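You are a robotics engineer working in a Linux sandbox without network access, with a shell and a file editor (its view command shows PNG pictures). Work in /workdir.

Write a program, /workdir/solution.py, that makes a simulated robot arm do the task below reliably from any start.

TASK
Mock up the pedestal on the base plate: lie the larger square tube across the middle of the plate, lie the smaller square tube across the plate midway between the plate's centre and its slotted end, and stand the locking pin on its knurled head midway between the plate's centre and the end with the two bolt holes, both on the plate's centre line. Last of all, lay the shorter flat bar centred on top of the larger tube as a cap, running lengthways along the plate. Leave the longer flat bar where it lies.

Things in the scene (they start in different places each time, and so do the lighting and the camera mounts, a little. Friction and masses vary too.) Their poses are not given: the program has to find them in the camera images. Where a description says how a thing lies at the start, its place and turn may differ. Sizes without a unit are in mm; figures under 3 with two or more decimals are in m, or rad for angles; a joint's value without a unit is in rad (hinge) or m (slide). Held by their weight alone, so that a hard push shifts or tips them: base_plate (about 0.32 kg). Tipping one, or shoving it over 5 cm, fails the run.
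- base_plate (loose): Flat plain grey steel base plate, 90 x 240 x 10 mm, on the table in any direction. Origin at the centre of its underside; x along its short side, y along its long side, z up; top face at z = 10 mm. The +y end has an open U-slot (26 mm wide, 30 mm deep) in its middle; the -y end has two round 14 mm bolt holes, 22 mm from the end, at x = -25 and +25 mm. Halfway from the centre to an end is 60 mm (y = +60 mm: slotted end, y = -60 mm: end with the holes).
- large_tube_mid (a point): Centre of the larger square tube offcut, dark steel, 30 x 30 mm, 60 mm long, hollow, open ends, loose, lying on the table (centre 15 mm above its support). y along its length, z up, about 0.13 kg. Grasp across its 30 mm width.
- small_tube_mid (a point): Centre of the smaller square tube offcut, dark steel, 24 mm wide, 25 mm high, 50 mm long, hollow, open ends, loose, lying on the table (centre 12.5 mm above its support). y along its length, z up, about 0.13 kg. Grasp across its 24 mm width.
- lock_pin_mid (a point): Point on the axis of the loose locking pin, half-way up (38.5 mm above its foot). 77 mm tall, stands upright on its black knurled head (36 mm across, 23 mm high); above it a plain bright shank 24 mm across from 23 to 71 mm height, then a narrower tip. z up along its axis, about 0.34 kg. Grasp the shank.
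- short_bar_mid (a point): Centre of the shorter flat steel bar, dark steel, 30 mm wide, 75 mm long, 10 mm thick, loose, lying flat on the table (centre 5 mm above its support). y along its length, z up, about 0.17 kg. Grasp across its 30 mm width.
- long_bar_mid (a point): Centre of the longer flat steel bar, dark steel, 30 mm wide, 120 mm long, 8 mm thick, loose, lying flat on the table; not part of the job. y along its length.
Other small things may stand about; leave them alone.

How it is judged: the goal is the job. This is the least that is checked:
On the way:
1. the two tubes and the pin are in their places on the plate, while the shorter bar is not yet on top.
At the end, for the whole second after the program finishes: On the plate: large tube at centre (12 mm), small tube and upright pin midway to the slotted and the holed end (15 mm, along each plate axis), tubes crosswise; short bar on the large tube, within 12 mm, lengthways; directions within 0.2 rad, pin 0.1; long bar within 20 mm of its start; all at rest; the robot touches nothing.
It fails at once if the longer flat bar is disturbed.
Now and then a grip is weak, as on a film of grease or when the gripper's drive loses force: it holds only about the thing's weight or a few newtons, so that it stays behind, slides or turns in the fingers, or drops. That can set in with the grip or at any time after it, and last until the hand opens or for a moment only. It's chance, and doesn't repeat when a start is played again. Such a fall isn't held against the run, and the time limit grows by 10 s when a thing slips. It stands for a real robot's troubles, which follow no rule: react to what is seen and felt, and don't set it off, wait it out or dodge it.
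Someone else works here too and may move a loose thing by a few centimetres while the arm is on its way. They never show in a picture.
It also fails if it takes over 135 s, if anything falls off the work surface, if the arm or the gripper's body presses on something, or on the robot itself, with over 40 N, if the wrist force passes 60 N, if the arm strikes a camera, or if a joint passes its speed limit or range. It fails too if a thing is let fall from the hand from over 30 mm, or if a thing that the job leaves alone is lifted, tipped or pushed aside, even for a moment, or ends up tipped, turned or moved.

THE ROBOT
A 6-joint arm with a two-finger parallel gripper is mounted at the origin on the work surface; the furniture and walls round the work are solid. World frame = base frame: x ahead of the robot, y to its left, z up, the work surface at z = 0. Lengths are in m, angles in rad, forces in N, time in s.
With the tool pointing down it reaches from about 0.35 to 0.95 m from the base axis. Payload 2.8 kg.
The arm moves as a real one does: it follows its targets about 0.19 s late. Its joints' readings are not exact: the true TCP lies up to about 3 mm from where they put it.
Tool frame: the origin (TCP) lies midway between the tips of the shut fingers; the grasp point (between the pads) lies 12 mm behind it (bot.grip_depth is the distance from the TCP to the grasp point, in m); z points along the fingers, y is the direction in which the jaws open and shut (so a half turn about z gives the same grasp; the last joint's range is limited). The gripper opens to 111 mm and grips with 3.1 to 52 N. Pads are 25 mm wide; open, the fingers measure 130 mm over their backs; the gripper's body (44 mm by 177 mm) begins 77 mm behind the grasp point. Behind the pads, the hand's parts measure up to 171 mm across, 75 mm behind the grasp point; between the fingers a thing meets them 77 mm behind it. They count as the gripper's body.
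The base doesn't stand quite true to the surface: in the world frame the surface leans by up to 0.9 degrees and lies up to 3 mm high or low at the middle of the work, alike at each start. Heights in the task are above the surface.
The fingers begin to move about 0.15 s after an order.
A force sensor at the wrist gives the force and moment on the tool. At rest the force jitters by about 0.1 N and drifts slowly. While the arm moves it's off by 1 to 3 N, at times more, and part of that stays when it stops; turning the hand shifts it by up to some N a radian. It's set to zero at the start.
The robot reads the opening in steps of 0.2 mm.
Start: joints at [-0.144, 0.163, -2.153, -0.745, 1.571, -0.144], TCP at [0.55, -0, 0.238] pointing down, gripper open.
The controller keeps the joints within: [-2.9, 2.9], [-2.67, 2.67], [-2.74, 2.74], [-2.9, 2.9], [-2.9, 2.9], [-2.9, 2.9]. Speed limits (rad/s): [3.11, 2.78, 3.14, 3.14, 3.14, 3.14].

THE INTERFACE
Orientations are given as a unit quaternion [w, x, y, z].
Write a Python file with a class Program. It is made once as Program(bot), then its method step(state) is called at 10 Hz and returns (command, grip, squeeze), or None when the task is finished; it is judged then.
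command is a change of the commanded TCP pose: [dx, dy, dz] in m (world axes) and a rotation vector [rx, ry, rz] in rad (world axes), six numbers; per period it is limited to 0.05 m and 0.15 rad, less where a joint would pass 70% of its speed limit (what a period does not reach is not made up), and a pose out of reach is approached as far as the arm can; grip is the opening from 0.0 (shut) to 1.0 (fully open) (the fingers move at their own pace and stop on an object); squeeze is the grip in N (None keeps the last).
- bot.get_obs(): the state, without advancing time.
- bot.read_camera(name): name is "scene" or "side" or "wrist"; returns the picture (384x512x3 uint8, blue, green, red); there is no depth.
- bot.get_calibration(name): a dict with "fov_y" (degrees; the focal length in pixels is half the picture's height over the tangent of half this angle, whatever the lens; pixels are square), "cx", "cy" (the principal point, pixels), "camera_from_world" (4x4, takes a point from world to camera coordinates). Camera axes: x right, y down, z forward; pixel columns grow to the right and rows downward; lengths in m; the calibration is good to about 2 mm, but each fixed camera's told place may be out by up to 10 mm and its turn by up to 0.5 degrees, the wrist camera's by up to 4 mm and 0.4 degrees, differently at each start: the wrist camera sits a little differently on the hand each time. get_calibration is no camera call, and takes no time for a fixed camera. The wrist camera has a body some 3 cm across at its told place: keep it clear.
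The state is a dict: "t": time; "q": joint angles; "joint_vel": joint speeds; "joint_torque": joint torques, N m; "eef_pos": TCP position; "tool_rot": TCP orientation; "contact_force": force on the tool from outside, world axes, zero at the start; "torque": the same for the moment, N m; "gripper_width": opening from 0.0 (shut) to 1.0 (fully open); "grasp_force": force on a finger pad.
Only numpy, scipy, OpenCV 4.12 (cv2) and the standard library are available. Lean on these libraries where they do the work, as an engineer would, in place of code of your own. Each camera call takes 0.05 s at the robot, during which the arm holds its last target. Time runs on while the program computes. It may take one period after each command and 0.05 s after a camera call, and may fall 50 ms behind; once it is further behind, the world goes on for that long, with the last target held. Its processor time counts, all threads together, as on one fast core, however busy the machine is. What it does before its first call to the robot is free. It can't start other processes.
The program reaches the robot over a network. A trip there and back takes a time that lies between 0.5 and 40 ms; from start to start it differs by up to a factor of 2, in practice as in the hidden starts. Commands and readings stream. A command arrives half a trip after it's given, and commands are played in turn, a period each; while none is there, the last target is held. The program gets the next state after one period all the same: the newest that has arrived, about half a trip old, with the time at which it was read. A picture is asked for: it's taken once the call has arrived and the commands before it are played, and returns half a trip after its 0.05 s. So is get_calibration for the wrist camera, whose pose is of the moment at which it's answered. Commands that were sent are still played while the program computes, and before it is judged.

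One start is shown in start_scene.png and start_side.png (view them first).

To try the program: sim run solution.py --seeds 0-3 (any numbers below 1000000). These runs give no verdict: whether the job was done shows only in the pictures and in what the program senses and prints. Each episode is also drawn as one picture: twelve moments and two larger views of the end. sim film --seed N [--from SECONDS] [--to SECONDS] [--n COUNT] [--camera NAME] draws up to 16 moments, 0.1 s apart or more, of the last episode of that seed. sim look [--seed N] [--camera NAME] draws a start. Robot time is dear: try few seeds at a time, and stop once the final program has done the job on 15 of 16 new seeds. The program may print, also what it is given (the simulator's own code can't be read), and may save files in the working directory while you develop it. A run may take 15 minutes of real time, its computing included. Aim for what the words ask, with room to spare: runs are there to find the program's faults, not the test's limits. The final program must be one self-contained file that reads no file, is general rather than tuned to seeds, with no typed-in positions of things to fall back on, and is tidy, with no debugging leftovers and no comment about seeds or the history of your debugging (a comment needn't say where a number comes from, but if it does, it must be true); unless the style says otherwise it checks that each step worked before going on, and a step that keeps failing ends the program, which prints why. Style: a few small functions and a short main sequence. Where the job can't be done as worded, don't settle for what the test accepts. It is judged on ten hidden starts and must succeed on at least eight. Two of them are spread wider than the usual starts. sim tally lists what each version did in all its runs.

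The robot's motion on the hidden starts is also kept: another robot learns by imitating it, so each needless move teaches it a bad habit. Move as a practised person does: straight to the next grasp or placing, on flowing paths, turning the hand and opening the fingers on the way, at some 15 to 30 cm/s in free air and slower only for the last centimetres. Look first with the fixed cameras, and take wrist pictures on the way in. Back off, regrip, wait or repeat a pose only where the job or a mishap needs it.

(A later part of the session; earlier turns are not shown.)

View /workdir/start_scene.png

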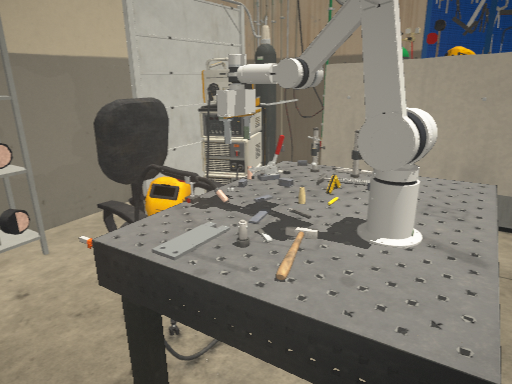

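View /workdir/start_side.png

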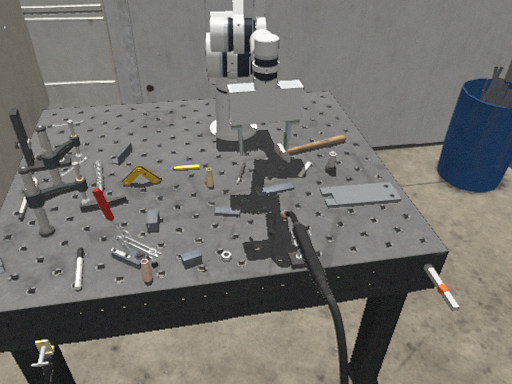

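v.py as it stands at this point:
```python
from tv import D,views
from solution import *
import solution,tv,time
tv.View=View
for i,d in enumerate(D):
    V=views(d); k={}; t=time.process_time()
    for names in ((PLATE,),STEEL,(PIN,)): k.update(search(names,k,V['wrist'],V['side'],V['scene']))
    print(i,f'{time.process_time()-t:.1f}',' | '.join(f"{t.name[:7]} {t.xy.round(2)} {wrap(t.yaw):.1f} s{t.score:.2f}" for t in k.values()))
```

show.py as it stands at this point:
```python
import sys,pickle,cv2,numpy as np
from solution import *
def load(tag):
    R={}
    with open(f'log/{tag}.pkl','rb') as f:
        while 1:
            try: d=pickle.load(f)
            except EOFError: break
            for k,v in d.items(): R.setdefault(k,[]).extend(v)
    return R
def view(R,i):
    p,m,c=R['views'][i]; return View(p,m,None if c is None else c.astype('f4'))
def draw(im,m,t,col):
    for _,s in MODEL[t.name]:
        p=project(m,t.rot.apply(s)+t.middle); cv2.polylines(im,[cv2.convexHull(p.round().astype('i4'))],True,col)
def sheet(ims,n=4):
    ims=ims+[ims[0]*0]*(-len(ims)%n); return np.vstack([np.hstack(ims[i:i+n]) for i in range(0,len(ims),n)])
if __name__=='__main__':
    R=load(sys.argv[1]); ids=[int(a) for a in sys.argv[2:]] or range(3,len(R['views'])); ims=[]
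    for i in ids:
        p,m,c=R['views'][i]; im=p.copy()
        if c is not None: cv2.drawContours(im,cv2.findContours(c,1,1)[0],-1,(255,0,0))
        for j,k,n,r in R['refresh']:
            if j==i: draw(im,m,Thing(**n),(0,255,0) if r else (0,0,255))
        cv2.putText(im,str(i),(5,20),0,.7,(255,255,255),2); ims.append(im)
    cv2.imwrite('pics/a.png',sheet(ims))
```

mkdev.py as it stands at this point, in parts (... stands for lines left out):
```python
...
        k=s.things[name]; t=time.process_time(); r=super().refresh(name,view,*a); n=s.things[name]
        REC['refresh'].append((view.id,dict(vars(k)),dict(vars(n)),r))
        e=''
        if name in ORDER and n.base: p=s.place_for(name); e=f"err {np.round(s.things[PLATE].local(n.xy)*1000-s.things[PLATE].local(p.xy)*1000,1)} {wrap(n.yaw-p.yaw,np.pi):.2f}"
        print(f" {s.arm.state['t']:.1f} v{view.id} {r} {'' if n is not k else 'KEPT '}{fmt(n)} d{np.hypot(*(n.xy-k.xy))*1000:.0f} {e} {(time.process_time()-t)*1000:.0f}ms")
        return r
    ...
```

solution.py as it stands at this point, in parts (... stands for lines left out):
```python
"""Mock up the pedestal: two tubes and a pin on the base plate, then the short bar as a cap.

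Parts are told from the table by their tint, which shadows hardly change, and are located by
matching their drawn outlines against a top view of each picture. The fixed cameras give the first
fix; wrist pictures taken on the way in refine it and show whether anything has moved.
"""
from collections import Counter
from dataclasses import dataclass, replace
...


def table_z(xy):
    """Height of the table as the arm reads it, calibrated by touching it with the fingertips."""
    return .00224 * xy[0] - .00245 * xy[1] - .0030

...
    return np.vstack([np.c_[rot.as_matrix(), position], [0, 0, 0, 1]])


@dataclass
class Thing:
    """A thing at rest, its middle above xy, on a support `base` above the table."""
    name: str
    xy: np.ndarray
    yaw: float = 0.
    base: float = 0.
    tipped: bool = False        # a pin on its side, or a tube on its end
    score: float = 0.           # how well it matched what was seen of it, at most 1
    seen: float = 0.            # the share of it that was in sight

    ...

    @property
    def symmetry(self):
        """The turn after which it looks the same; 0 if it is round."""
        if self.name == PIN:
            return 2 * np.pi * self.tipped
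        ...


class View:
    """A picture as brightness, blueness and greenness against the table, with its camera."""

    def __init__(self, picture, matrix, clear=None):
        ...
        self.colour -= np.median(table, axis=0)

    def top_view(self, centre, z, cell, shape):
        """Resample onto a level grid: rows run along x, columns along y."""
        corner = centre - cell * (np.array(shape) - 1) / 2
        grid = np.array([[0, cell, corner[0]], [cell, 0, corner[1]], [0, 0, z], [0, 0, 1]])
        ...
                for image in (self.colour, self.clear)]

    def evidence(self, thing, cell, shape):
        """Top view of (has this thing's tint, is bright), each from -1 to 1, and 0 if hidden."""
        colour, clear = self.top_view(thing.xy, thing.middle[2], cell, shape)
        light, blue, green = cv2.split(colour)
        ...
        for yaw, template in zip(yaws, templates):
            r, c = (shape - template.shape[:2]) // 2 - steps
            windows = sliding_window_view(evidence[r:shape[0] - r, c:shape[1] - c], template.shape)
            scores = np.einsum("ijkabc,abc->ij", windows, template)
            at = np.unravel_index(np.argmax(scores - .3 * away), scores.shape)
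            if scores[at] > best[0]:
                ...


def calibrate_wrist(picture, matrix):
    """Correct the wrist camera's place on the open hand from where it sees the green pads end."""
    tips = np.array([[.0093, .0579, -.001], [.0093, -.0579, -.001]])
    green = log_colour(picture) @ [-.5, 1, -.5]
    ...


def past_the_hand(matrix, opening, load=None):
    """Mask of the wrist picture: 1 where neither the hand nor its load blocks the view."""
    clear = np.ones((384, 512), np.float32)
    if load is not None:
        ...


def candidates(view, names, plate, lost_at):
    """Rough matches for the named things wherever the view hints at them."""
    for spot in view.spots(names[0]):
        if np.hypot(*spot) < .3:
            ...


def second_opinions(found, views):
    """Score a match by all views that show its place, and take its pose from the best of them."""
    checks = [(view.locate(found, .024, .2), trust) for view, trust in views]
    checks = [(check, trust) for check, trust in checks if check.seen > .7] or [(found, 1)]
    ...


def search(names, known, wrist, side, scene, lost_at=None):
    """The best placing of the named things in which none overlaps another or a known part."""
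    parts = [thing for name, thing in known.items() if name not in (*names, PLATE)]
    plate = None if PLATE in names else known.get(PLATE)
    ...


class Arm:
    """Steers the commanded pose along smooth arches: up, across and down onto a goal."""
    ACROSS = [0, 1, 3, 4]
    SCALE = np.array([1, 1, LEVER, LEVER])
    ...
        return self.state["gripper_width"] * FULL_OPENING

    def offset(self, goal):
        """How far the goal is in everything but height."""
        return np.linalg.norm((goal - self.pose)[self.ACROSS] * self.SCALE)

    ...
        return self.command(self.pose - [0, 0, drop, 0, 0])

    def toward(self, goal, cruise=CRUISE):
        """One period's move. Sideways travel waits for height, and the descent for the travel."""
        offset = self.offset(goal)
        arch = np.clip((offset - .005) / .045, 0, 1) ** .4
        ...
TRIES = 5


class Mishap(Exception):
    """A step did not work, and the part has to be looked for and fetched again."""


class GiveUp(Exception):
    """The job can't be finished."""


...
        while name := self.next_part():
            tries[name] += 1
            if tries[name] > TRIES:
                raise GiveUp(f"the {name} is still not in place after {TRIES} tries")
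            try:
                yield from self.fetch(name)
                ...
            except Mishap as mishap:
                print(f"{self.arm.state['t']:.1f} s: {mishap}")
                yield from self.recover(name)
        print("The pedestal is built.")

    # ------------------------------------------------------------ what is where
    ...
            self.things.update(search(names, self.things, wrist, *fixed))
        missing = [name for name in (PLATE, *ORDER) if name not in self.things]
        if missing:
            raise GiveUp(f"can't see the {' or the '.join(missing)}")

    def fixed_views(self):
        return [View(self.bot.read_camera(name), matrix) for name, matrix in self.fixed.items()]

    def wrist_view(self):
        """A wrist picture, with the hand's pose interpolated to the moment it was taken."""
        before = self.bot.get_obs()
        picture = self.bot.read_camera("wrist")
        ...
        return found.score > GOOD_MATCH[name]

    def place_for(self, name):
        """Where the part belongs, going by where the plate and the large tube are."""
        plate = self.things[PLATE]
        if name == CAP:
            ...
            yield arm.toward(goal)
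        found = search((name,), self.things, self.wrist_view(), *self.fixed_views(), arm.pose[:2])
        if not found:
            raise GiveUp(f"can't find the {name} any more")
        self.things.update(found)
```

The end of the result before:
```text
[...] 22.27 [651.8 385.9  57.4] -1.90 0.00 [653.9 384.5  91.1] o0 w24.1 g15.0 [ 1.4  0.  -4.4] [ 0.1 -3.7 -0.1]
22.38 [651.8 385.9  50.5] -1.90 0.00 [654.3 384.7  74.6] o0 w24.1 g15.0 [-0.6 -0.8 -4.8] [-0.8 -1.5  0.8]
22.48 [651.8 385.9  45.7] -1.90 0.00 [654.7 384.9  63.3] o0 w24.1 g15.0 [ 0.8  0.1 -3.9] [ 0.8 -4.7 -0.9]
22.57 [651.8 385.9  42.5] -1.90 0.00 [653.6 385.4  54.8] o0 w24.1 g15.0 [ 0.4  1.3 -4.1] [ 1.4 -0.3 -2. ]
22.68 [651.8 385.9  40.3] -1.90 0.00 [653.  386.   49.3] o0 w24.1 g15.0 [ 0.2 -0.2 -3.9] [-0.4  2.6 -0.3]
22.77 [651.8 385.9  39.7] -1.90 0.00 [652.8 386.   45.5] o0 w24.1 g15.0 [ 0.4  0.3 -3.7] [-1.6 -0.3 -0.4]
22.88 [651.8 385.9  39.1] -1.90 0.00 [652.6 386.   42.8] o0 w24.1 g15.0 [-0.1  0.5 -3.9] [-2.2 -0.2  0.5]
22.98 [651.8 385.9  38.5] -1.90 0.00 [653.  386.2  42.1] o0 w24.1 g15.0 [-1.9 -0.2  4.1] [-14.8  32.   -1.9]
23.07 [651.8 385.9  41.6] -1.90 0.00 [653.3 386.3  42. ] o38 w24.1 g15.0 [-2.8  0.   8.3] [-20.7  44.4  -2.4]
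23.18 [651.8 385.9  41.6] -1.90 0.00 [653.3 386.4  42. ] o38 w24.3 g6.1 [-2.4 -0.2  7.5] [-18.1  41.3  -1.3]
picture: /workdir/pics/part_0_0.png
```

View /workdir/pics/part_0_0.png

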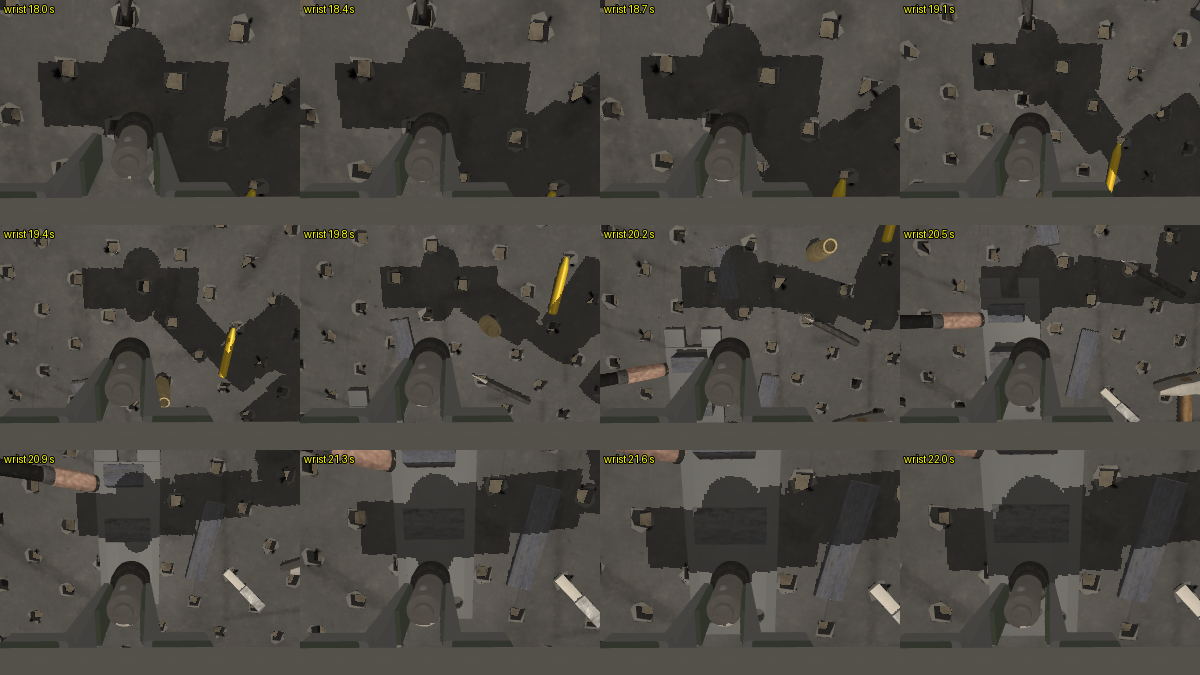

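```bash
cd /workdir; cat > solution.py <<'E'
"""Mock up the pedestal: two tubes and a pin on the base plate, then the short bar as a cap.

Things are told from the table by their tint, which shadows hardly change, and are located by
matching their drawn outlines against a top view of each picture. The fixed cameras give the first
fix; wrist pictures taken on the way refine it and show whether anything has moved.
"""
from collections import Counter
from copy import copy
from dataclasses import dataclass, replace
from itertools import combinations, product

import cv2
import numpy as np
from numpy.lib.stride_tricks import sliding_window_view
from scipy.ndimage import maximum_filter
from scipy.optimize import least_squares
from scipy.spatial.transform import Rotation

cv2.setNumThreads(1)

# ---------------------------------------------------------------- the things

LARGE, SMALL, PIN, CAP = ORDER = ("large tube", "small tube", "pin", "short bar")
LONG, PLATE = "long bar", "plate"
STEEL = (LARGE, SMALL, CAP, LONG)
SIZE = {LARGE: (.030, .060, .030), SMALL: (.024, .050, .025), PIN: (.024, .024, .077),
        CAP: (.030, .075, .010), LONG: (.030, .120, .008), PLATE: (.090, .240, .010)}
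ALONG_PLATE = {LARGE: 0., SMALL: .06, PIN: -.06}
PLATE_TOP = SIZE[PLATE][2]
TUBE_TOP = PLATE_TOP + SIZE[LARGE][2]


def table_z(xy):
    """Height of the table as the arm reads it, calibrated by touching it with the fingertips."""
    return .00224 * xy[0] - .00245 * xy[1] - .0030


def wrap(angle, period=2 * np.pi):
    return (angle + period / 2) % period - period / 2


def heading(yaw):
    return np.array([np.cos(yaw), np.sin(yaw)])


def distance(a, b):
    return np.hypot(a[0] - b[0], a[1] - b[1])


@dataclass
class Thing:
    """A thing at rest, its middle above xy, on a support `base` above the table."""
    name: str
    xy: np.ndarray
    yaw: float = 0.
    base: float = 0.
    tipped: bool = False        # a pin on its side, or a tube on its end
    score: float = 0.           # how well it matched what was seen of it, at most 1
    seen: float = 0.            # the share of it that was in sight

    @property
    def tip_angle(self):
        """About its x axis. A fallen pin slopes down from its head to its tip."""
        return self.tipped * (np.pi / 2 + .12 * (self.name == PIN))

    @property
    def rot(self):
        return Rotation.from_euler("ZX", [self.yaw, self.tip_angle])

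    @property
    def extent(self):
        width, length, height = SIZE[self.name]
        if not self.tipped:
            return width, length, height
        return width, height, .032 if self.name == PIN else length

    @property
    def foot(self):
        return table_z(self.xy) + self.base

    @property
    def top(self):
        return self.foot + self.extent[2]

    @property
    def middle(self):
        return np.array([*self.xy, self.foot + self.extent[2] / 2])

    @property
    def symmetry(self):
        """The turn after which it looks the same; 0 if it is round."""
        if self.name == PIN:
            return 2 * np.pi * self.tipped
        return 2 * np.pi if self.name == PLATE else np.pi

    def points(self, solid):
        return self.rot.apply(solid) + self.middle

    def covers(self, xy, margin=0.):
        (cos, sin), (x, y) = heading(self.yaw), xy - self.xy
        return (abs(cos * x + sin * y) < self.extent[0] / 2 + margin
                and abs(cos * y - sin * x) < self.extent[1] / 2 + margin)


def overlap(a, b):
    return a.base == b.base and (a.covers(b.xy, .008) or b.covers(a.xy, .008))


def support(name, xy, things):
    """Height above the table of what a thing at xy would rest on."""
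    if name == PLATE or not things[PLATE].covers(xy):
        return 0.
    return TUBE_TOP if name == CAP and LARGE in things and things[LARGE].covers(xy) else PLATE_TOP


def box(xs, ys, zs):
    return np.array(list(product(xs, ys, zs)))


def cylinder(radius, zs, x=0., y=0.):
    return np.array([(*(radius * heading(k * np.pi / 8) + (x, y)), z) for k in range(16) for z in zs])


# A model is a list of convex solids about the thing's middle, each marked as a kind of region.
RIM, BODY, DARK, BRIGHT, SLOT = range(1, 6)
MODEL = {name: [(BODY, box(*np.outer(SIZE[name], (-.5, .5))))] for name in STEEL}
MODEL[PIN] = [(DARK, cylinder(.018, (-.0385, -.0155))),
              (BODY, cylinder(.012, (-.0155, .0325))),
              (BRIGHT, np.vstack([cylinder(.012, (.0325,)), cylinder(.007, (.0385,))]))]
MODEL[PLATE] = [(SLOT, box((-.013, .013), (.09, .12), (.005,))),
                (BODY, box((-.045, .045), (-.12, .09), (-.005, .005))),
                (BODY, box((-.045, -.013), (.09, .12), (-.005, .005))),
                (BODY, box((.013, .045), (.09, .12), (-.005, .005))),
                (DARK, cylinder(.007, (.005,), -.025, -.098)),
                (DARK, cylinder(.007, (.005,), .025, -.098))]

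# What each region should show: its weights on the thing's own tint and on brightness.
LOOK = {name: {BODY: (.5, 0), RIM: (-.5, 0)} for name in STEEL}
LOOK[PIN] = {BODY: (.12, 0), DARK: (.12, -.3), BRIGHT: (0, .3), RIM: (-.24, 0)}
LOOK[PLATE] = {BODY: (.42, .06), RIM: (-.34, -.02), SLOT: (-.05, 0), DARK: (0, -.04)}
BLUENESS = {LARGE: .055, SMALL: .08, CAP: .08, LONG: .08}   # log(blue / red) against the table
GOOD_MATCH = {**dict.fromkeys(STEEL, .58), PIN: .42, PLATE: .4}

# ---------------------------------------------------------------- seeing

WORK_AREA = np.array([[.18, -.52], [.76, .52]])     # corners of the searched part of the table
FULL_OPENING = .111


def projection(calibration):
    focal = 192 / np.tan(np.radians(calibration["fov_y"]) / 2)
    lens = np.array([[focal, 0, calibration["cx"]], [0, focal, calibration["cy"]], [0, 0, 1]])
    return lens @ np.array(calibration["camera_from_world"])[:3]


def project(matrix, points):
    pixels = points @ matrix[:, :3].T + matrix[:, 3]
    return pixels[:, :2] / pixels[:, 2:]


def paint(image, points, value):
    hull = cv2.convexHull(np.round(points * 16).astype(np.int32))
    cv2.fillConvexPoly(image, hull, value, shift=4)


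def log_colour(picture):
    return cv2.log(cv2.GaussianBlur(picture.astype(np.float32), (0, 0), .8) + 1)


def ramp(values, low, high):
    return np.clip((values - low) * (2 / (high - low)) - 1, -1, 1)


class View:
    """A picture as brightness, blueness and greenness against the table, with its camera."""

    def __init__(self, picture, matrix, clear=None):
        self.matrix = matrix
        self.eye = -np.linalg.solve(matrix[:, :3], matrix[:, 3])
        self.clear = np.ones(picture.shape[:2], np.float32) if clear is None else clear
        mix = np.array([[1 / 3, 1 / 3, 1 / 3], [1, 0, -1], [0, 1, -1]])
        self.colour = cv2.transform(log_colour(picture), mix)
        colour, clear = self.top_view(WORK_AREA.mean(0), 0., .004, (146, 260))
        table = colour[clear > .99]
        table = table[table[:, 0] > np.percentile(table[:, 0], 70) - .5]
        table = table[np.abs(table[:, 1] - np.percentile(table[:, 1], 35)) < .025]
        self.colour -= np.median(table, axis=0)

    def without(self, things):
        """The same view with these things blanked out."""
        view = copy(self)
        view.clear = self.clear.copy()
        for thing in things:
            for _, solid in MODEL[thing.name]:
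                points = thing.points(1.08 * solid)
                if np.all(points @ self.matrix[2, :3] + self.matrix[2, 3] > .05):
                    paint(view.clear, project(self.matrix, points), 0)
        return view

    def top_view(self, centre, z, cell, shape):
        """Resample onto a level grid: rows run along x, columns along y."""
        corner = centre - cell * (np.array(shape) - 1) / 2
        grid = np.array([[0, cell, corner[0]], [cell, 0, corner[1]], [0, 0, z], [0, 0, 1]])
        flags = cv2.INTER_LINEAR | cv2.WARP_INVERSE_MAP
        return [cv2.warpPerspective(image, self.matrix @ grid, tuple(shape[::-1]), flags=flags)
                for image in (self.colour, self.clear)]

    def evidence(self, thing, cell, shape):
        """Top view of (has this thing's tint, is bright), each from -1 to 1, and 0 if hidden."""
        colour, clear = self.top_view(thing.xy, thing.middle[2], cell, shape)
        light, blue, green = cv2.split(colour)
        if thing.name == PLATE:
            tint = ramp(blue + green + .05 * np.clip(light, -.4, .3), .015, .065)
            tint *= (blue < .09) & (blue > -.1)
        elif thing.name == PIN:
            tint = np.minimum(ramp(-blue, 0, .03), ramp(blue, -.14, -.09))
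        elif thing.base:
            tint = ramp(blue - green, .018, .65 * BLUENESS[thing.name])
        else:
            tint = ramp(blue / BLUENESS[thing.name], .3, .75)
        bright = ramp(light, -1, .7) if thing.name == PIN else ramp(light, -.45, .45)
        return cv2.merge([tint * clear, bright * clear]), clear

    def regions(self, thing, cell):
        """The thing drawn as this camera would show it on the top view, with a rim around it."""
        middle, rot, outlines = thing.middle, thing.rot.as_matrix(), []
        for _, solid in MODEL[thing.name]:
            rays = solid @ rot.T + middle - self.eye
            flat = self.eye[:2] + rays[:, :2] * (middle[2] - self.eye[2]) / rays[:, 2:]
            outlines.append((flat - thing.xy)[:, ::-1] / cell)
        rim = round((.012 if thing.name == PLATE else .006) / cell)
        half = np.abs(np.vstack(outlines)).max(0).astype(int) + rim + 1
        labels = np.zeros(2 * half[::-1] + 1, np.uint8)
        for (label, _), outline in zip(MODEL[thing.name], outlines):
            paint(labels, outline + half, label)
        disc = cv2.getStructuringElement(cv2.MORPH_ELLIPSE, (2 * rim + 1, 2 * rim + 1))
        labels[(cv2.dilate(labels, disc) > 0) & (labels == 0)] = RIM
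        return labels

    def match(self, guess, reach, turns, cell, ignore=()):
        """The best pose within `reach` of the guess, turned by one of `turns`."""
        steps = int(np.ceil(reach / cell))
        drawings = [self.regions(replace(guess, yaw=guess.yaw + turn), cell) for turn in turns]
        shape = np.max([labels.shape for labels in drawings], axis=0) + 2 * steps
        evidence, clear = self.evidence(guess, cell, shape)
        away = np.hypot(*np.mgrid[-steps:steps + 1, -steps:steps + 1]) * cell
        fits = []
        for turn, labels in zip(turns, drawings):
            corner = (shape - labels.shape) // 2 - steps
            crop = evidence[corner[0]:shape[0] - corner[0], corner[1]:shape[1] - corner[1]]
            windows = sliding_window_view(crop, (*labels.shape, 2))
            scores = np.einsum("ijkabc,abc->ij", windows, template(guess.name, labels, ignore))
            scores -= .2 * away + .005 * abs(turn)
            at = np.array(np.unravel_index(np.argmax(scores), scores.shape))
            fits.append((scores.max(), turn, labels, at - steps, corner + at))
        _, turn, labels, shift, (row, col) = max(fits, key=lambda fit: fit[0])
        weights = template(guess.name, labels)
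        window = np.s_[row:row + labels.shape[0], col:col + labels.shape[1]]
        seen = np.average(clear[window], weights=np.abs(weights).sum(2))
        return replace(guess, xy=guess.xy + shift * cell, yaw=guess.yaw + turn, seen=seen,
                       score=(weights * evidence[window]).sum() / max(seen, .4))

    def rough(self, guess, reach, swing=np.pi):
        """A coarse match within `reach` and `swing` of the guess."""
        step, cell = (.13, .005) if guess.name == PLATE else (.26, .003)
        count = round(min(swing, guess.symmetry / 2) / step)
        return self.match(guess, reach, step * np.arange(-count, count + 1), cell)

    def fine(self, guess):
        """A fine match close to the guess. The rim would bias it where an edge is hidden."""
        step, cell = (.03, .0016) if guess.name == PLATE else (.065, .001)
        for steps, turns in ((6, np.arange(-2, 3)), (2, np.arange(-1, 2) / 3)):
            turns = step * turns if guess.symmetry else [0.]
            guess = self.match(guess, steps * cell, turns, cell, ignore=(RIM, SLOT))
        return guess

    def spots(self, name):
        """Places on the table that are worth a closer look for this thing."""
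        cell = .004
        shape = np.round((WORK_AREA[1] - WORK_AREA[0]) / cell).astype(int) + 1
        evidence, clear = self.evidence(Thing(name, WORK_AREA.mean(0)), cell, shape)
        if name == PIN:
            return WORK_AREA[0] + cell * (9 + 18 * np.argwhere(clear[9::18, 9::18] > .5))
        tint = cv2.GaussianBlur(evidence[..., 0], (0, 0), (.035 if name == PLATE else .01) / cell)
        peaks = np.argwhere((tint == maximum_filter(tint, 13)) & (tint > .05))
        return WORK_AREA[0] + cell * peaks[np.argsort(-tint[tuple(peaks.T)])][:14]


def template(name, labels, ignore=()):
    """Weights for each cell of a drawing; a region's weight is shared out over its area."""
    areas = np.maximum(np.bincount(labels.ravel(), minlength=SLOT + 1), 1)
    weights = np.zeros((SLOT + 1, 2), np.float32)
    for label, look in LOOK[name].items():
        if label not in ignore:
            weights[label] = np.array(look) / areas[label]
    return weights[labels]


def candidates(view, names, known, lost_at):
    """Rough matches for the named things wherever the view hints at them."""
    for spot, name in product(view.spots(names[0]), names):
        if np.hypot(*spot) < .3:
            continue
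        may_have_tipped = name != CAP and lost_at is not None and distance(spot, lost_at) < .25
        for tipped in {False, may_have_tipped}:
            guess = Thing(name, spot, base=support(name, spot, known), tipped=tipped)
            found = view.rough(guess, .04 if name in (PLATE, LONG, PIN) else .02)
            if found.seen > .6 and found.score > .7 * GOOD_MATCH[name]:
                yield replace(found, base=support(name, found.xy, known))


def second_opinions(found, views):
    """Score a match by all views that show its place, and take its pose from the best of them."""
    checks = [(view.fine(view.rough(found, .024, .2)), trust) for view, trust in views]
    checks = [(check, trust) for check, trust in checks if check.seen > .65] or [(found, 1)]
    score = np.average([check.score for check, _ in checks], weights=[trust for _, trust in checks])
    best = next((c for c, trust in checks if trust >= 1 and c.score > .8 * found.score), found)
    return replace(best, score=score)


def search(names, known, wrist, side, scene, lost_at=None):
    """The best placing of the named things in which none overlaps another or a known part."""
    parts = [thing for name, thing in known.items() if name not in (*names, PLATE)]
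    matches = [m for view in (side, wrist) for m in candidates(view, names, known, lost_at)]
    distinct = []
    for m in sorted(matches, key=lambda m: -m.score):
        rivals = [d for d in distinct if (d.name, d.tipped) == (m.name, m.tipped)]
        long_bars = [d for d in distinct if d.name == LONG and d.covers(m.xy)]
        if len(rivals) < 4 and not any(overlap(m, t) for t in rivals + long_bars + parts):
            distinct.append(m)
    rated = [second_opinions(m, [(wrist, 2), (side, 1), (scene, .5)]) for m in distinct]
    placings = (things for things in product(*([m for m in rated if m.name == n] for n in names))
                if not any(overlap(a, b) for a, b in combinations(things, 2)))
    best = max(placings, key=lambda things: sum(t.score for t in things), default=())
    return {t.name: t for t in best if t.score > .8 * GOOD_MATCH[t.name]}


def calibrate_wrist(picture, mount):
    """Correct the wrist camera's place on the open hand from where it sees the green pads end."""
    tips = np.array([[.0093, .0579, -.001], [.0093, -.0579, -.001]])
    green = log_colour(picture) @ [-.5, 1, -.5]
    pads = (green - np.median(green) > .09).astype(np.uint8)
    seen = []
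    for u, v in project(mount, tips).astype(int) - 25:
        _, labels = cv2.connectedComponents(pads[v:v + 50, u:u + 50])
        rows, cols = np.nonzero(np.isin(labels, labels[-1][labels[-1] > 0]))
        if not len(rows):
            return mount
        seen.append((u + cols[rows <= rows.min() + 2].mean(), v + rows.min()))
    shift = least_squares(lambda s: (project(mount, tips + s) - seen).ravel(), np.zeros(3)).x
    return np.c_[mount[:, :3], mount @ [*shift, 1]] if np.linalg.norm(shift) < .009 else mount


def past_the_hand(mount, opening, load=None):
    """Mask of the wrist picture: 1 where neither the hand nor its load blocks the view."""
    clear = np.ones((384, 512), np.float32)
    for side in (-1, 1):
        finger = np.array([(x, side * (opening / 2 + y), z) for x in (-.013, .012) for y, z in
                           ((-.001, .001), (.008, .001), (-.001, -.085), (.018, -.085))])
        paint(clear, project(mount, finger), 0)
    clear[int(project(mount, np.array([[.015, 0, -.078]]))[0, 1]):] = 0
    if load is not None:
        paint(clear, project(mount, load), 0)
    return clear


# ---------------------------------------------------------------- moving
# A pose of the hand is (x, y, z, yaw, pitch about the jaws' axis).

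PERIOD = .1
SPEED, CLIMB, ACCELERATION = .28, .22, .9   # m/s across, m/s up and down, m/s^2
LEVER = .21                                 # m per rad, to pace turning like travel
CRUISE = .145                               # fingertip height that clears the clutter
INNER_REACH = .405                          # nearer to the base than this, the hand has to lean
WRIST_HEIGHT = .28                          # of the wrist above the fingertips
SQUEEZE = 15.
PICTURE_AGE = .053                          # s from a picture to the first state after it


def hand_rotation(pose):
    radius = np.hypot(*pose[:2])
    lean = max(INNER_REACH - radius, 0) / WRIST_HEIGHT * np.array([-pose[1], pose[0], 0]) / radius
    return Rotation.from_rotvec(lean) * Rotation.from_euler("ZYX", [pose[3], pose[4], np.pi])


def measured_rotation(state):
    return Rotation.from_quat(np.roll(state["tool_rot"], -1))


def frame(rot, position):
    return np.vstack([np.c_[rot.as_matrix(), position], [0, 0, 0, 1]])


def braking_speed(way):
    """The highest speed from which one can still stop within this way."""
    half_step = ACCELERATION * PERIOD / 2
    return min(np.sqrt(2 * ACCELERATION * way + half_step ** 2) - half_step, way / PERIOD)


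def limit(vector, most):
    return vector * min(1, most / max(np.linalg.norm(vector), 1e-12))


class Arm:
    """Steers the commanded pose along smooth arches: up, across and down onto a goal."""
    ACROSS = [0, 1, 3, 4]
    SCALE = np.array([1, 1, LEVER, LEVER])

    def __init__(self, state):
        self.state = state
        self.pose = np.array([*state["eef_pos"], measured_rotation(state).as_euler("ZYX")[0], 0])
        self.velocity, self.climb = np.zeros(4), 0.
        self.opening = FULL_OPENING

    @property
    def width(self):
        return self.state["gripper_width"] * FULL_OPENING

    @property
    def push(self):
        return self.state["contact_force"][2]

    def offset(self, goal):
        """How far the goal is in everything but height."""
        return np.linalg.norm((goal - self.pose)[self.ACROSS] * self.SCALE)

    def at(self, goal):
        return self.offset(goal) < 2e-4 and abs(goal[2] - self.pose[2]) < 2e-4

    def command(self, pose):
        spin = (hand_rotation(pose) * hand_rotation(self.pose).inv()).as_rotvec()
        shift, self.pose = pose[:3] - self.pose[:3], pose
        return [*shift, *spin], self.opening / FULL_OPENING, SQUEEZE

    def hold(self, sink=0.):
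        self.velocity, self.climb = np.zeros(4), 0.
        return self.command(self.pose - [0, 0, sink, 0, 0])

    def toward(self, goal, cruise=CRUISE):
        """One period's move. Sideways travel waits for height, and the descent for the travel."""
        offset, most_change = self.offset(goal), 1.2 * ACCELERATION * PERIOD
        arch = np.clip((offset - .005) / .045, 0, 1) ** .4
        rise = goal[2] + max(cruise - goal[2], 0) * arch - self.pose[2]
        freedom = np.clip(1 - (rise - .02) / .055, 0, 1) ** 2
        velocity = limit((goal - self.pose)[self.ACROSS] * self.SCALE / PERIOD,
                         min(SPEED * freedom, braking_speed(offset)))
        climb = min(CLIMB, braking_speed(abs(rise)))
        if rise < 0:
            climb = -min(climb, .015 + 3.2 * (self.pose[2] - goal[2]))
        self.velocity += limit(velocity - self.velocity, most_change)
        self.climb += np.clip(climb - self.climb, -most_change, most_change)
        pose = self.pose.copy()
        pose[self.ACROSS] += self.velocity * PERIOD / self.SCALE
        pose[2] += self.climb * PERIOD
        return self.command(pose)

    def move(self, goal):
        while not self.at(goal):
            yield self.toward(goal)

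    def yaws(self, yaw, step):
        """The yaws within a turn of the hand's that differ from the given one by whole steps."""
        nearest = self.pose[3] + wrap(yaw - self.pose[3], step)
        count = round(np.pi / step)
        return nearest + step * np.arange(-count, count + 1)

    def effort(self, pose):
        """The turning it takes to get to a pose, and much more if the arm shouldn't go there."""
        bearing = np.arctan2(pose[1], pose[0])
        last_joint = bearing - .18 - pose[3]
        lean = np.sign(pose[4]) * heading(pose[3])
        wrist_low = lean @ heading(bearing) < -.2
        # A leaning hand has the most room away from the middle of the table.
        return (abs(pose[3] - self.pose[3]) - 3 * lean[1] * np.sign(pose[1])
                + 100 * (abs(last_joint) > 2.4 or wrist_low))


# ---------------------------------------------------------------- the job

TIP_HEIGHT = {LARGE: .008, SMALL: .006, PIN: .033, CAP: .002}   # fingertips above the part's foot
JAW_PLAY = .018
TRIES = 5


class Mishap(Exception):
    """A part is not where it should be, and has to be looked for near `xy`."""

    def __init__(self, name, xy, what):
        super().__init__(f"the {name} {what}")
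        self.name, self.xy = name, xy


class GiveUp(Exception):
    """The job can't be finished."""


class Program:
    def __init__(self, bot):
        self.bot = bot
        self.cameras = {name: projection(bot.get_calibration(name)) for name in ("side", "scene")}
        self.arm = Arm(bot.get_obs())
        self.things = {}
        self.mount = None       # projection from the tool frame into the wrist picture
        self.load = None        # outline of the held part, in the tool frame
        self.held_at = None     # where the hand was when the part was last felt in it
        self.job = self.run()

    def step(self, state):
        self.arm.state = state
        try:
            return next(self.job, None)
        except GiveUp as reason:
            print(f"Giving up: {reason}.")
            return None

    def run(self):
        self.first_look()
        tries = Counter()
        while name := self.next_part():
            tries[name] += 1
            if tries[name] > TRIES:
                raise GiveUp(f"the {name} is still not in place after {TRIES} tries")
            try:
                yield from self.approach(name)
                grip = yield from self.grasp(name)
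                yield from self.carry(name, grip)
                yield from self.set_down(name, grip)
                yield from self.withdraw()
            except Mishap as mishap:
                print(f"At {self.arm.state['t']:.1f} s {mishap}.")
                yield from self.look_for(mishap.name, mishap.xy)
        yield from self.arm.move(self.above(self.arm.pose))
        print("The pedestal is built.")

    # ------------------------------------------------------------ what is where

    def first_look(self):
        fixed = self.fixed_views()
        picture = self.bot.read_camera("wrist")
        told = projection(self.bot.get_calibration("wrist"))
        state = self.bot.get_obs()
        hand = frame(measured_rotation(state), state["eef_pos"])
        self.mount = calibrate_wrist(picture, told @ hand)
        clear = past_the_hand(self.mount, FULL_OPENING)
        wrist = View(picture, self.mount @ np.linalg.inv(hand), clear)
        for names in ((PLATE,), STEEL, (PIN,)):
            self.things.update(search(names, self.things, wrist, *fixed))
            missing = [name for name in names if name not in self.things and name != LONG]
            if missing:
                raise GiveUp(f"can't see the {' or the '.join(missing)}")

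    def fixed_views(self):
        return [View(self.bot.read_camera(name), matrix) for name, matrix in self.cameras.items()]

    def wrist_view(self):
        """A wrist picture, with the hand's pose interpolated to the moment it was taken."""
        before = self.bot.get_obs()
        picture = self.bot.read_camera("wrist")
        after = self.bot.get_obs()
        back = min(PICTURE_AGE / max(after["t"] - before["t"], 1e-3), 1)
        rot = measured_rotation(after)
        rot = Rotation.from_rotvec(back * (measured_rotation(before) * rot.inv()).as_rotvec()) * rot
        hand = frame(rot, back * before["eef_pos"] + (1 - back) * after["eef_pos"])
        opening = FULL_OPENING * (before["gripper_width"] + after["gripper_width"]) / 2
        clear = past_the_hand(self.mount, opening, self.load)
        return View(picture, self.mount @ np.linalg.inv(hand), clear)

    def others(self, name):
        return [thing for other, thing in self.things.items() if other not in (name, PLATE)]

    def refresh(self, name, view):
        """Update a thing from a wrist view: True if seen, None if hidden, False if it's gone."""
        known, good = self.things[name], GOOD_MATCH[name]
        view = view.without(self.others(name))
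        found = view.fine(known)
        if found.seen < .5:
            return None
        if found.score < good + .15 or distance(found.xy, known.xy) > .006:
            moved = view.fine(view.rough(known, .06, .8 if name == PLATE else np.pi))
            if moved.seen > .5 and moved.score > found.score + .03:
                found = replace(moved, base=support(name, moved.xy, self.things))
        if found.score > good:
            self.things[name] = found
        return bool(found.score > good)

    def confirm(self, name, view):
        """Refresh a part, which must not have gone missing."""
        if self.refresh(name, view) is False:
            raise Mishap(name, self.things[name].xy, "is not where it should be")

    def confirm_kind(self, name, view):
        """From afar the steel parts can be mistaken for one another; close up they can't."""
        part = self.things[name]
        if name == PIN or part.base or part.tipped or part.seen < .7:
            return
        for other in self.others(name):
            if other.name in STEEL and not other.base:
                rival = view.fine(view.rough(replace(part, name=other.name), .02, .3))
                if rival.seen > .7 and rival.score > part.score + .05:
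                    self.things[other.name] = rival
                    raise Mishap(name, other.xy, f"turns out to be the {other.name}")

    def place_for(self, name):
        """Where the part belongs, going by where the plate and the large tube are."""
        plate = self.things[PLATE]
        if name == CAP:
            return Thing(CAP, self.things[LARGE].xy, plate.yaw, TUBE_TOP)
        across = plate.yaw + np.pi / 2
        return Thing(name, plate.xy + ALONG_PLATE[name] * heading(across), across, PLATE_TOP)

    def in_place(self, name):
        part, place = self.things[name], self.place_for(name)
        askew = name != PIN and abs(wrap(part.yaw - place.yaw, np.pi)) > .14
        return (not part.tipped and not askew and part.base == place.base
                and distance(part.xy, place.xy) < (.009 if name in (LARGE, CAP) else .012))

    def next_part(self):
        return next((name for name in ORDER if not self.in_place(name)), None)

    # ------------------------------------------------------------ where the hand goes

    def above(self, pose, height=CRUISE):
        return np.array([*pose[:2], height, self.arm.pose[3], 0])

    def finger_floor(self, name, pose):
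        """The lowest the fingertips can go at this pose without landing on another thing."""
        across = (SIZE[name][0] + JAW_PLAY) / 2
        corners = box((-.012, 0, .012), (-across - .009, -across, across, across + .009), (0,))
        spots = pose[:2] + hand_rotation(pose).apply(corners)[:, :2]
        return max((thing.top + .002 for thing in (self.things[PLATE], *self.others(name))
                    if any(thing.covers(spot) for spot in spots)), default=-np.inf)

    def grasp_options(self, part):
        """Yield (pose, penalty). A tipped part is taken aslant, so that it can be righted."""
        along = part.yaw + np.pi / 2
        if part.name == PIN and not part.tipped:
            for yaw in self.arm.yaws(self.things[PLATE].yaw, np.pi / 2):
                crosswise = abs(wrap(yaw - self.things[PLATE].yaw, np.pi)) > 1
                yield np.array([*part.xy, part.foot + TIP_HEIGHT[PIN], yaw, 0]), 2 * crosswise
            return
        for yaw in self.arm.yaws(along, np.pi):
            if not part.tipped:
                for shift in (0, -.015, .015):
                    xy = part.xy + shift * heading(along)
                    yield np.array([*xy, part.foot + TIP_HEIGHT[part.name], yaw, 0]), 20 * abs(shift)
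            elif part.name == PIN:
                xy, pitch = part.xy - .004 * heading(along), -np.cos(yaw - along) * part.tip_angle / 2
                yield np.array([*xy, part.foot + .012, yaw, pitch]), 0
                yield np.array([*xy, part.foot + .004, yaw, 0]), 20
            else:
                for pitch in (-np.pi / 4, np.pi / 4):
                    yield np.array([*part.middle, yaw, pitch]), 0

    def grasp_pose(self, name):
        rated = []
        for pose, penalty in self.grasp_options(self.things[name]):
            blocked = max(self.finger_floor(name, pose) - pose[2], 0)
            rated.append((self.arm.effort(pose) + penalty + 500 * blocked, pose + [0, 0, blocked, 0, 0]))
        return min(rated, key=lambda option: option[0])[1]

    def destination(self, name, grip):
        """Where to put the part. A fallen pin that can't be righted as it lies is turned round."""
        if grip.part.tipped and not grip.pitch:
            return replace(grip.part, yaw=grip.part.yaw + np.pi)
        return self.place_for(name)

    def release_pose(self, name, grip):
        place = self.destination(name, grip)
        if place.tipped:
            yaws = self.arm.yaws(grip.yaw + np.pi, 2 * np.pi)
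        elif name == PIN:
            yaws = self.arm.yaws(place.yaw + np.pi / 2, np.pi / 2 if grip.pitch else np.pi)
        else:
            yaws = self.arm.yaws(place.yaw + np.pi / 2, np.pi)
        pose = min((np.array([*place.middle, yaw, -grip.pitch]) for yaw in yaws), key=self.arm.effort)
        pose[:3] -= hand_rotation(pose).apply(grip.middle)
        return pose

    # ------------------------------------------------------------ the steps

    def approach(self, name):
        """Go down around the part, looking at it on the way in and again just above it."""
        arm = self.arm
        arm.opening = SIZE[name][0] + JAW_PLAY
        goal = self.grasp_pose(name)
        while arm.offset(goal) > .07:
            yield arm.toward(goal)
        view = self.wrist_view()
        self.confirm(name, view)
        self.confirm_kind(name, view)
        for _ in range(TRIES):
            aim = self.grasp_pose(name)
            yield arm.toward(aim)
            while arm.offset(aim) > .005 or arm.pose[2] > max(self.things[name].top + .022, aim[2] + .02):
                yield arm.toward(aim)
            self.confirm(name, self.wrist_view())
            goal = self.grasp_pose(name)
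            if distance(goal, aim) < .012:
                yield from arm.move(goal)
                return
        raise Mishap(name, goal[:2], "does not keep still")

    def grasp(self, name):
        arm, part = self.arm, self.things[name]
        arm.opening = 0.
        for _ in range(8):
            yield arm.hold()
            if arm.state["grasp_force"] > .6 * SQUEEZE:
                break
        if abs(arm.width - SIZE[name][0]) > .004:
            raise Mishap(name, part.xy, "is not between the fingers")
        to_tool, self.held_at = measured_rotation(arm.state).inv(), arm.state["eef_pos"]
        outline = part.points(1.15 * np.vstack([solid for _, solid in MODEL[name]]))
        self.load = to_tool.apply(outline - self.held_at)
        return Grip(part, *arm.pose[3:], to_tool.apply(part.middle - self.held_at) * [1, 0, 1])

    def feel(self, name):
        if self.arm.state["grasp_force"] > .5:
            self.held_at = self.arm.state["eef_pos"]
        elif self.arm.width < SIZE[name][0] - .004:
            raise Mishap(name, self.held_at[:2], "has slipped from the fingers")

    def carry(self, name, grip):
        """Take the part over its place, with a look at the plate; a second if the first is blocked."""
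        cruise = CRUISE + .025 * (name == PIN)
        for near in (.11, .02):
            goal = self.release_pose(name, grip)
            yield self.arm.toward(goal, cruise)
            while self.arm.offset(goal) > near:
                self.feel(name)
                yield self.arm.toward(goal, cruise)
            view = self.wrist_view()
            seen = self.refresh(PLATE, view) and self.things[PLATE].seen > .7
            if name == CAP:
                seen = self.refresh(LARGE, view)
            if seen:
                return

    def set_down(self, name, grip):
        """Lower the part until it is felt to bear, and let go."""
        arm = self.arm
        goal = self.release_pose(name, grip) - [0, 0, .001, 0, 0]
        free = arm.push
        while not arm.at(goal) and (arm.push < free + 8 or arm.offset(goal) > .005):
            self.feel(name)
            yield arm.toward(goal, CRUISE + .025 * (name == PIN))
        for period in range(12):
            self.feel(name)
            if arm.push > free + 4 and period > 1:
                break
            yield arm.hold(.0005 * (arm.push < free + 4))
        arm.opening = SIZE[name][0] + .014
        yield arm.hold(min(arm.pose[2] - arm.state["eef_pos"][2] + .0005, 0))
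        for _ in range(8):
            if arm.width > SIZE[name][0] + .002:
                break
            yield arm.hold()
        self.load, self.things[name] = None, self.destination(name, grip)

    def withdraw(self):
        """Rise toward the next part, and check on the way what stands on the plate."""
        arm, following = self.arm, self.next_part()
        goal = self.grasp_pose(following) if following else self.above(arm.pose)
        goal[2] = CRUISE
        while arm.pose[2] < CRUISE - .02:
            yield arm.toward(goal)
        view = self.wrist_view()
        self.refresh(PLATE, view)
        for name in reversed(ORDER):
            if self.things[name].base:
                self.confirm(name, view)

    def look_for(self, name, xy):
        """Search for a lost part from over where it was lost, and then from higher up."""
        self.load = None
        self.arm.opening = SIZE[name][0] + JAW_PLAY
        for height in (CRUISE + .02, .28):
            yield from self.arm.move(self.above(xy, height))
            yield self.arm.hold()
            wrist = self.wrist_view()
            self.refresh(PLATE, wrist)
            found = search((name,), self.things, wrist, *self.fixed_views(), xy)
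            if found:
                self.things.update(found)
                return
        raise GiveUp(f"can't find the {name} any more")
E
python3 - <<'E'
s=open('solution.py').read()
s=s.replace('''class Mishap(''','''@dataclass
class Grip:
    part: Thing         # as it lay when it was grasped
    yaw: float          # of the hand at that time
    pitch: float
    middle: np.ndarray  # of the part, in the tool frame


class Mishap(''')
open('solution.py','w').write(s)
s=open('mkdev.py').read()
s=s.replace("np.round(s.things[PLATE].local(n.xy)*1000-s.things[PLATE].local(p.xy)*1000,1)","np.round((n.xy-p.xy)*1000,1)")
open('mkdev.py','w').write(s)
E
python3 v.py
cat > replay.py <<'E'
from show import *
import glob
for tag in sys.argv[1:]:
    R=load(tag); P=Program.__new__(Program); P.things={}
    for j,k,n,r in R['refresh']:
        P.things[k['name']]=Thing(**k); P.things.setdefault(PLATE,Thing(PLATE,np.zeros(2)))
        r=P.refresh(k['name'],view(R,j)); t=P.things[k['name']]
        print(j,r,t.name,(t.xy*1000).round(1),f"{wrap(t.yaw):.2f} b{t.base} s{t.score:.2f}/{t.seen:.2f} was {n['score']:.2f}")
E
python3 replay.py 2334669
```

```text
0 1.9 plate [0.51 0.12] -3.0 s0.67 | large t [0.37 0.26] 0.6 s0.77 | small t [ 0.55 -0.25] 0.8 s0.79 | short b [ 0.48 -0.09] 0.3 s0.85 | long ba [0.4  0.13] -0.1 s0.89 | pin [ 0.37 -0.29] 0.0 s0.48
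1 1.6 plate [0.63 0.33] 2.8 s0.72 | large t [ 0.51 -0.04] -0.7 s0.84 | small t [0.38 0.27] -1.0 s0.82 | short b [ 0.56 -0.22] 0.8 s0.85 | long ba [0.38 0.11] 0.3 s0.66 | pin [ 0.51 -0.29] 0.0 s0.46
2 1.8 plate [0.51 0.31] 0.5 s0.70 | large t [0.4  0.28] 0.4 s0.85 | small t [ 0.49 -0.13] -1.3 s0.79 | short b [ 0.45 -0.29] 0.5 s0.72 | long ba [0.39 0.09] 0.3 s0.89 | pin [ 0.58 -0.24] 0.0 s0.59
3 1.5 plate [0.52 0.22] -2.6 s0.71 | large t [ 0.51 -0.16] 1.3 s0.80 | small t [0.36 0.42] 1.1 s0.78 | short b [0.44 0.04] 0.0 s0.82 | long ba [0.36 0.08] 0.2 s0.72 | pin [ 0.6 -0.2] 0.0 s0.62
4 1.3 plate [0.6 0.3] -2.6 s0.70 | large t [ 0.56 -0.2 ] 0.1 s0.87 | small t [ 0.44 -0.14] 1.1 s0.72 | short b [ 0.56 -0.29] 1.6 s0.85 | long ba [0.37 0.06] 0.3 s0.85 | pin [0.42 0.25] 0.0 s0.54
5 1.3 plate [0.55 0.16] -1.4 s0.71 | large t [ 0.5  -0.27] 0.3 s0.87 | small t [ 0.42 -0.24] -0.9 s0.76 | short b [0.34 0.41] 0.2 s0.79 | long ba [0.39 0.05] 0.5 s0.78 | pin [ 0.53 -0.17] 0.0 s0.55
6 1.3 plate [0.57 0.2 ] -0.8 s0.75 | large t [ 0.47 -0.09] 1.4 s0.81 | small t [ 0.65 -0.2 ] -1.0 s0.84 | short b [0.47 0.03] 0.8 s0.85 | long ba [0.38 0.09] 0.2 s0.85 | pin [0.45 0.32] 0.0 s0.59
7 1.1 plate [0.61 0.27] -1.7 s0.65 | large t [ 0.48 -0.12] 0.1 s0.88 | small t [0.43 0.29] 0.0 s0.65 | short b [ 0.43 -0.27] 0.8 s0.83 | long ba [0.41 0.07] 0.0 s0.89 | pin [ 0.5 -0.2] 0.0 s0.58
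8 1.2 plate [0.57 0.31] 1.8 s0.59 | large t [0.34 0.35] -1.3 s0.79 | small t [ 0.4  -0.18] 1.4 s0.74 | short b [ 0.41 -0.26] 0.0 s0.83 | long ba [0.36 0.07] -0.6 s0.78 | pin [ 0.46 -0.11] 0.0 s0.49
9 1.2 plate [0.6  0.25] 1.8 s0.61 | large t [ 0.5  -0.32] -1.3 s0.83 | small t [ 0.38 -0.28] -1.1 s0.76 | short b [ 0.49 -0.09] -1.1 s0.86 | long ba [0.42 0.12] 0.5 s0.87 | pin [0.36 0.28] 0.0 s0.55
10 1.1 plate [0.56 0.22] -2.2 s0.67 | large t [0.29 0.32] -1.2 s0.80 | small t [ 0.46 -0.1 ] 0.6 s0.70 | short b [ 0.34 -0.24] -0.5 s0.69 | long ba [0.37 0.12] -0.2 s0.79 | pin [ 0.48 -0.22] 0.0 s0.51
11 0.9 plate [0.46 0.15] -3.0 s0.76 | large t [0.36 0.4 ] 0.3 s0.85 | small t [ 0.42 -0.32] 0.9 s0.70 | short b [ 0.6  -0.27] -1.0 s0.87 | long ba [0.36 0.06] 0.3 s0.82 | pin [ 0.55 -0.06] 0.0 s0.55
3 True large tube [379. 255.] 0.54 b0.0 s0.95/0.76 was 0.95
4 True large tube [380. 254.] 0.52 b0.0 s0.90/0.99 was 0.90
5 True plate [510.3 118. ] -3.03 b0.0 s0.65/0.87 was 0.59
6 True plate [510.3 118. ] -3.04 b0.0 s0.63/0.91 was 0.57
6 True large tube [510.3 117. ] -1.47 b0.01 s0.69/1.00 was 0.68
7 True small tube [ 552. -245.] 0.84 b0.0 s0.90/1.00 was 0.91
8 True small tube [ 552. -245.] 0.82 b0.0 s0.90/1.00 was 0.91
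9 True plate [510.3 119.6] -3.04 b0.0 s0.73/0.51 was 0.60
9 True large tube [509.3 119. ] -1.45 b0.01 s0.85/1.00 was 0.85
10 True plate [508.8 120.9] -3.04 b0.0 s0.67/0.66 was 0.60
10 True large tube [508.3 119. ] -1.50 b0.01 s0.81/0.79 was 0.81
10 True small tube [520.1  50.1] -1.47 b0.01 s0.78/0.96 was 0.78
11 True pin [ 375. -290.] 0.00 b0.0 s0.46/1.00 was 0.40
12 True pin [ 375. -288.] 0.00 b0.0 s0.49/1.00 was 0.49
13 True plate [511.9 119.7] -3.03 b0.0 s0.71/0.52 was 0.61
13 True large tube [511.3 118. ] -1.47 b0.01 s0.80/0.82 was 0.79
13 True small tube [523.1  49.1] -1.45 b0.01 s0.68/1.00 was 0.68
14 True plate [513.6 118. ] -3.03 b0.0 s0.56/0.55 was 0.48
14 True large tube [511.3 118. ] -1.47 b0.01 s0.65/1.00 was 0.64
14 True small tube [523.1  47.1] -1.43 b0.01 s0.85/0.52 was 0.84
14 True pin [510.5 174.6] -1.46 b0.01 s0.65/1.00 was 0.61
15 True short bar [478. -88.] 0.28 b0.0 s0.92/1.00 was 0.93
16 True short bar [478. -86.] 0.26 b0.0 s0.92/1.00 was 0.92
17 None plate [513.7 118. ] -3.03 b0.0 s0.48/0.64 was 0.48
17 None large tube [512.3 118. ] -1.47 b0.01 s0.64/1.00 was 0.64
17 None small tube [523.1  48.1] -1.43 b0.01 s0.84/0.55 was 0.84
17 None pin [510.5 174.6] -1.46 b0.01 s0.61/1.00 was 0.61
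18 True plate [512.1 119.6] -3.03 b0.0 s0.69/0.51 was 0.49
18 False large tube [512.3 118. ] -1.47 b0.01 s0.64/1.00 was 0.64
18 True small tube [522.1  50.1] -1.47 b0.01 s0.67/1.00 was 0.66
18 False pin [510.5 174.6] -1.46 b0.01 s0.61/1.00 was 0.40
18 None short bar [512.3 118. ] -3.03 b0.04 s0.00/0.00 was 0.61
```

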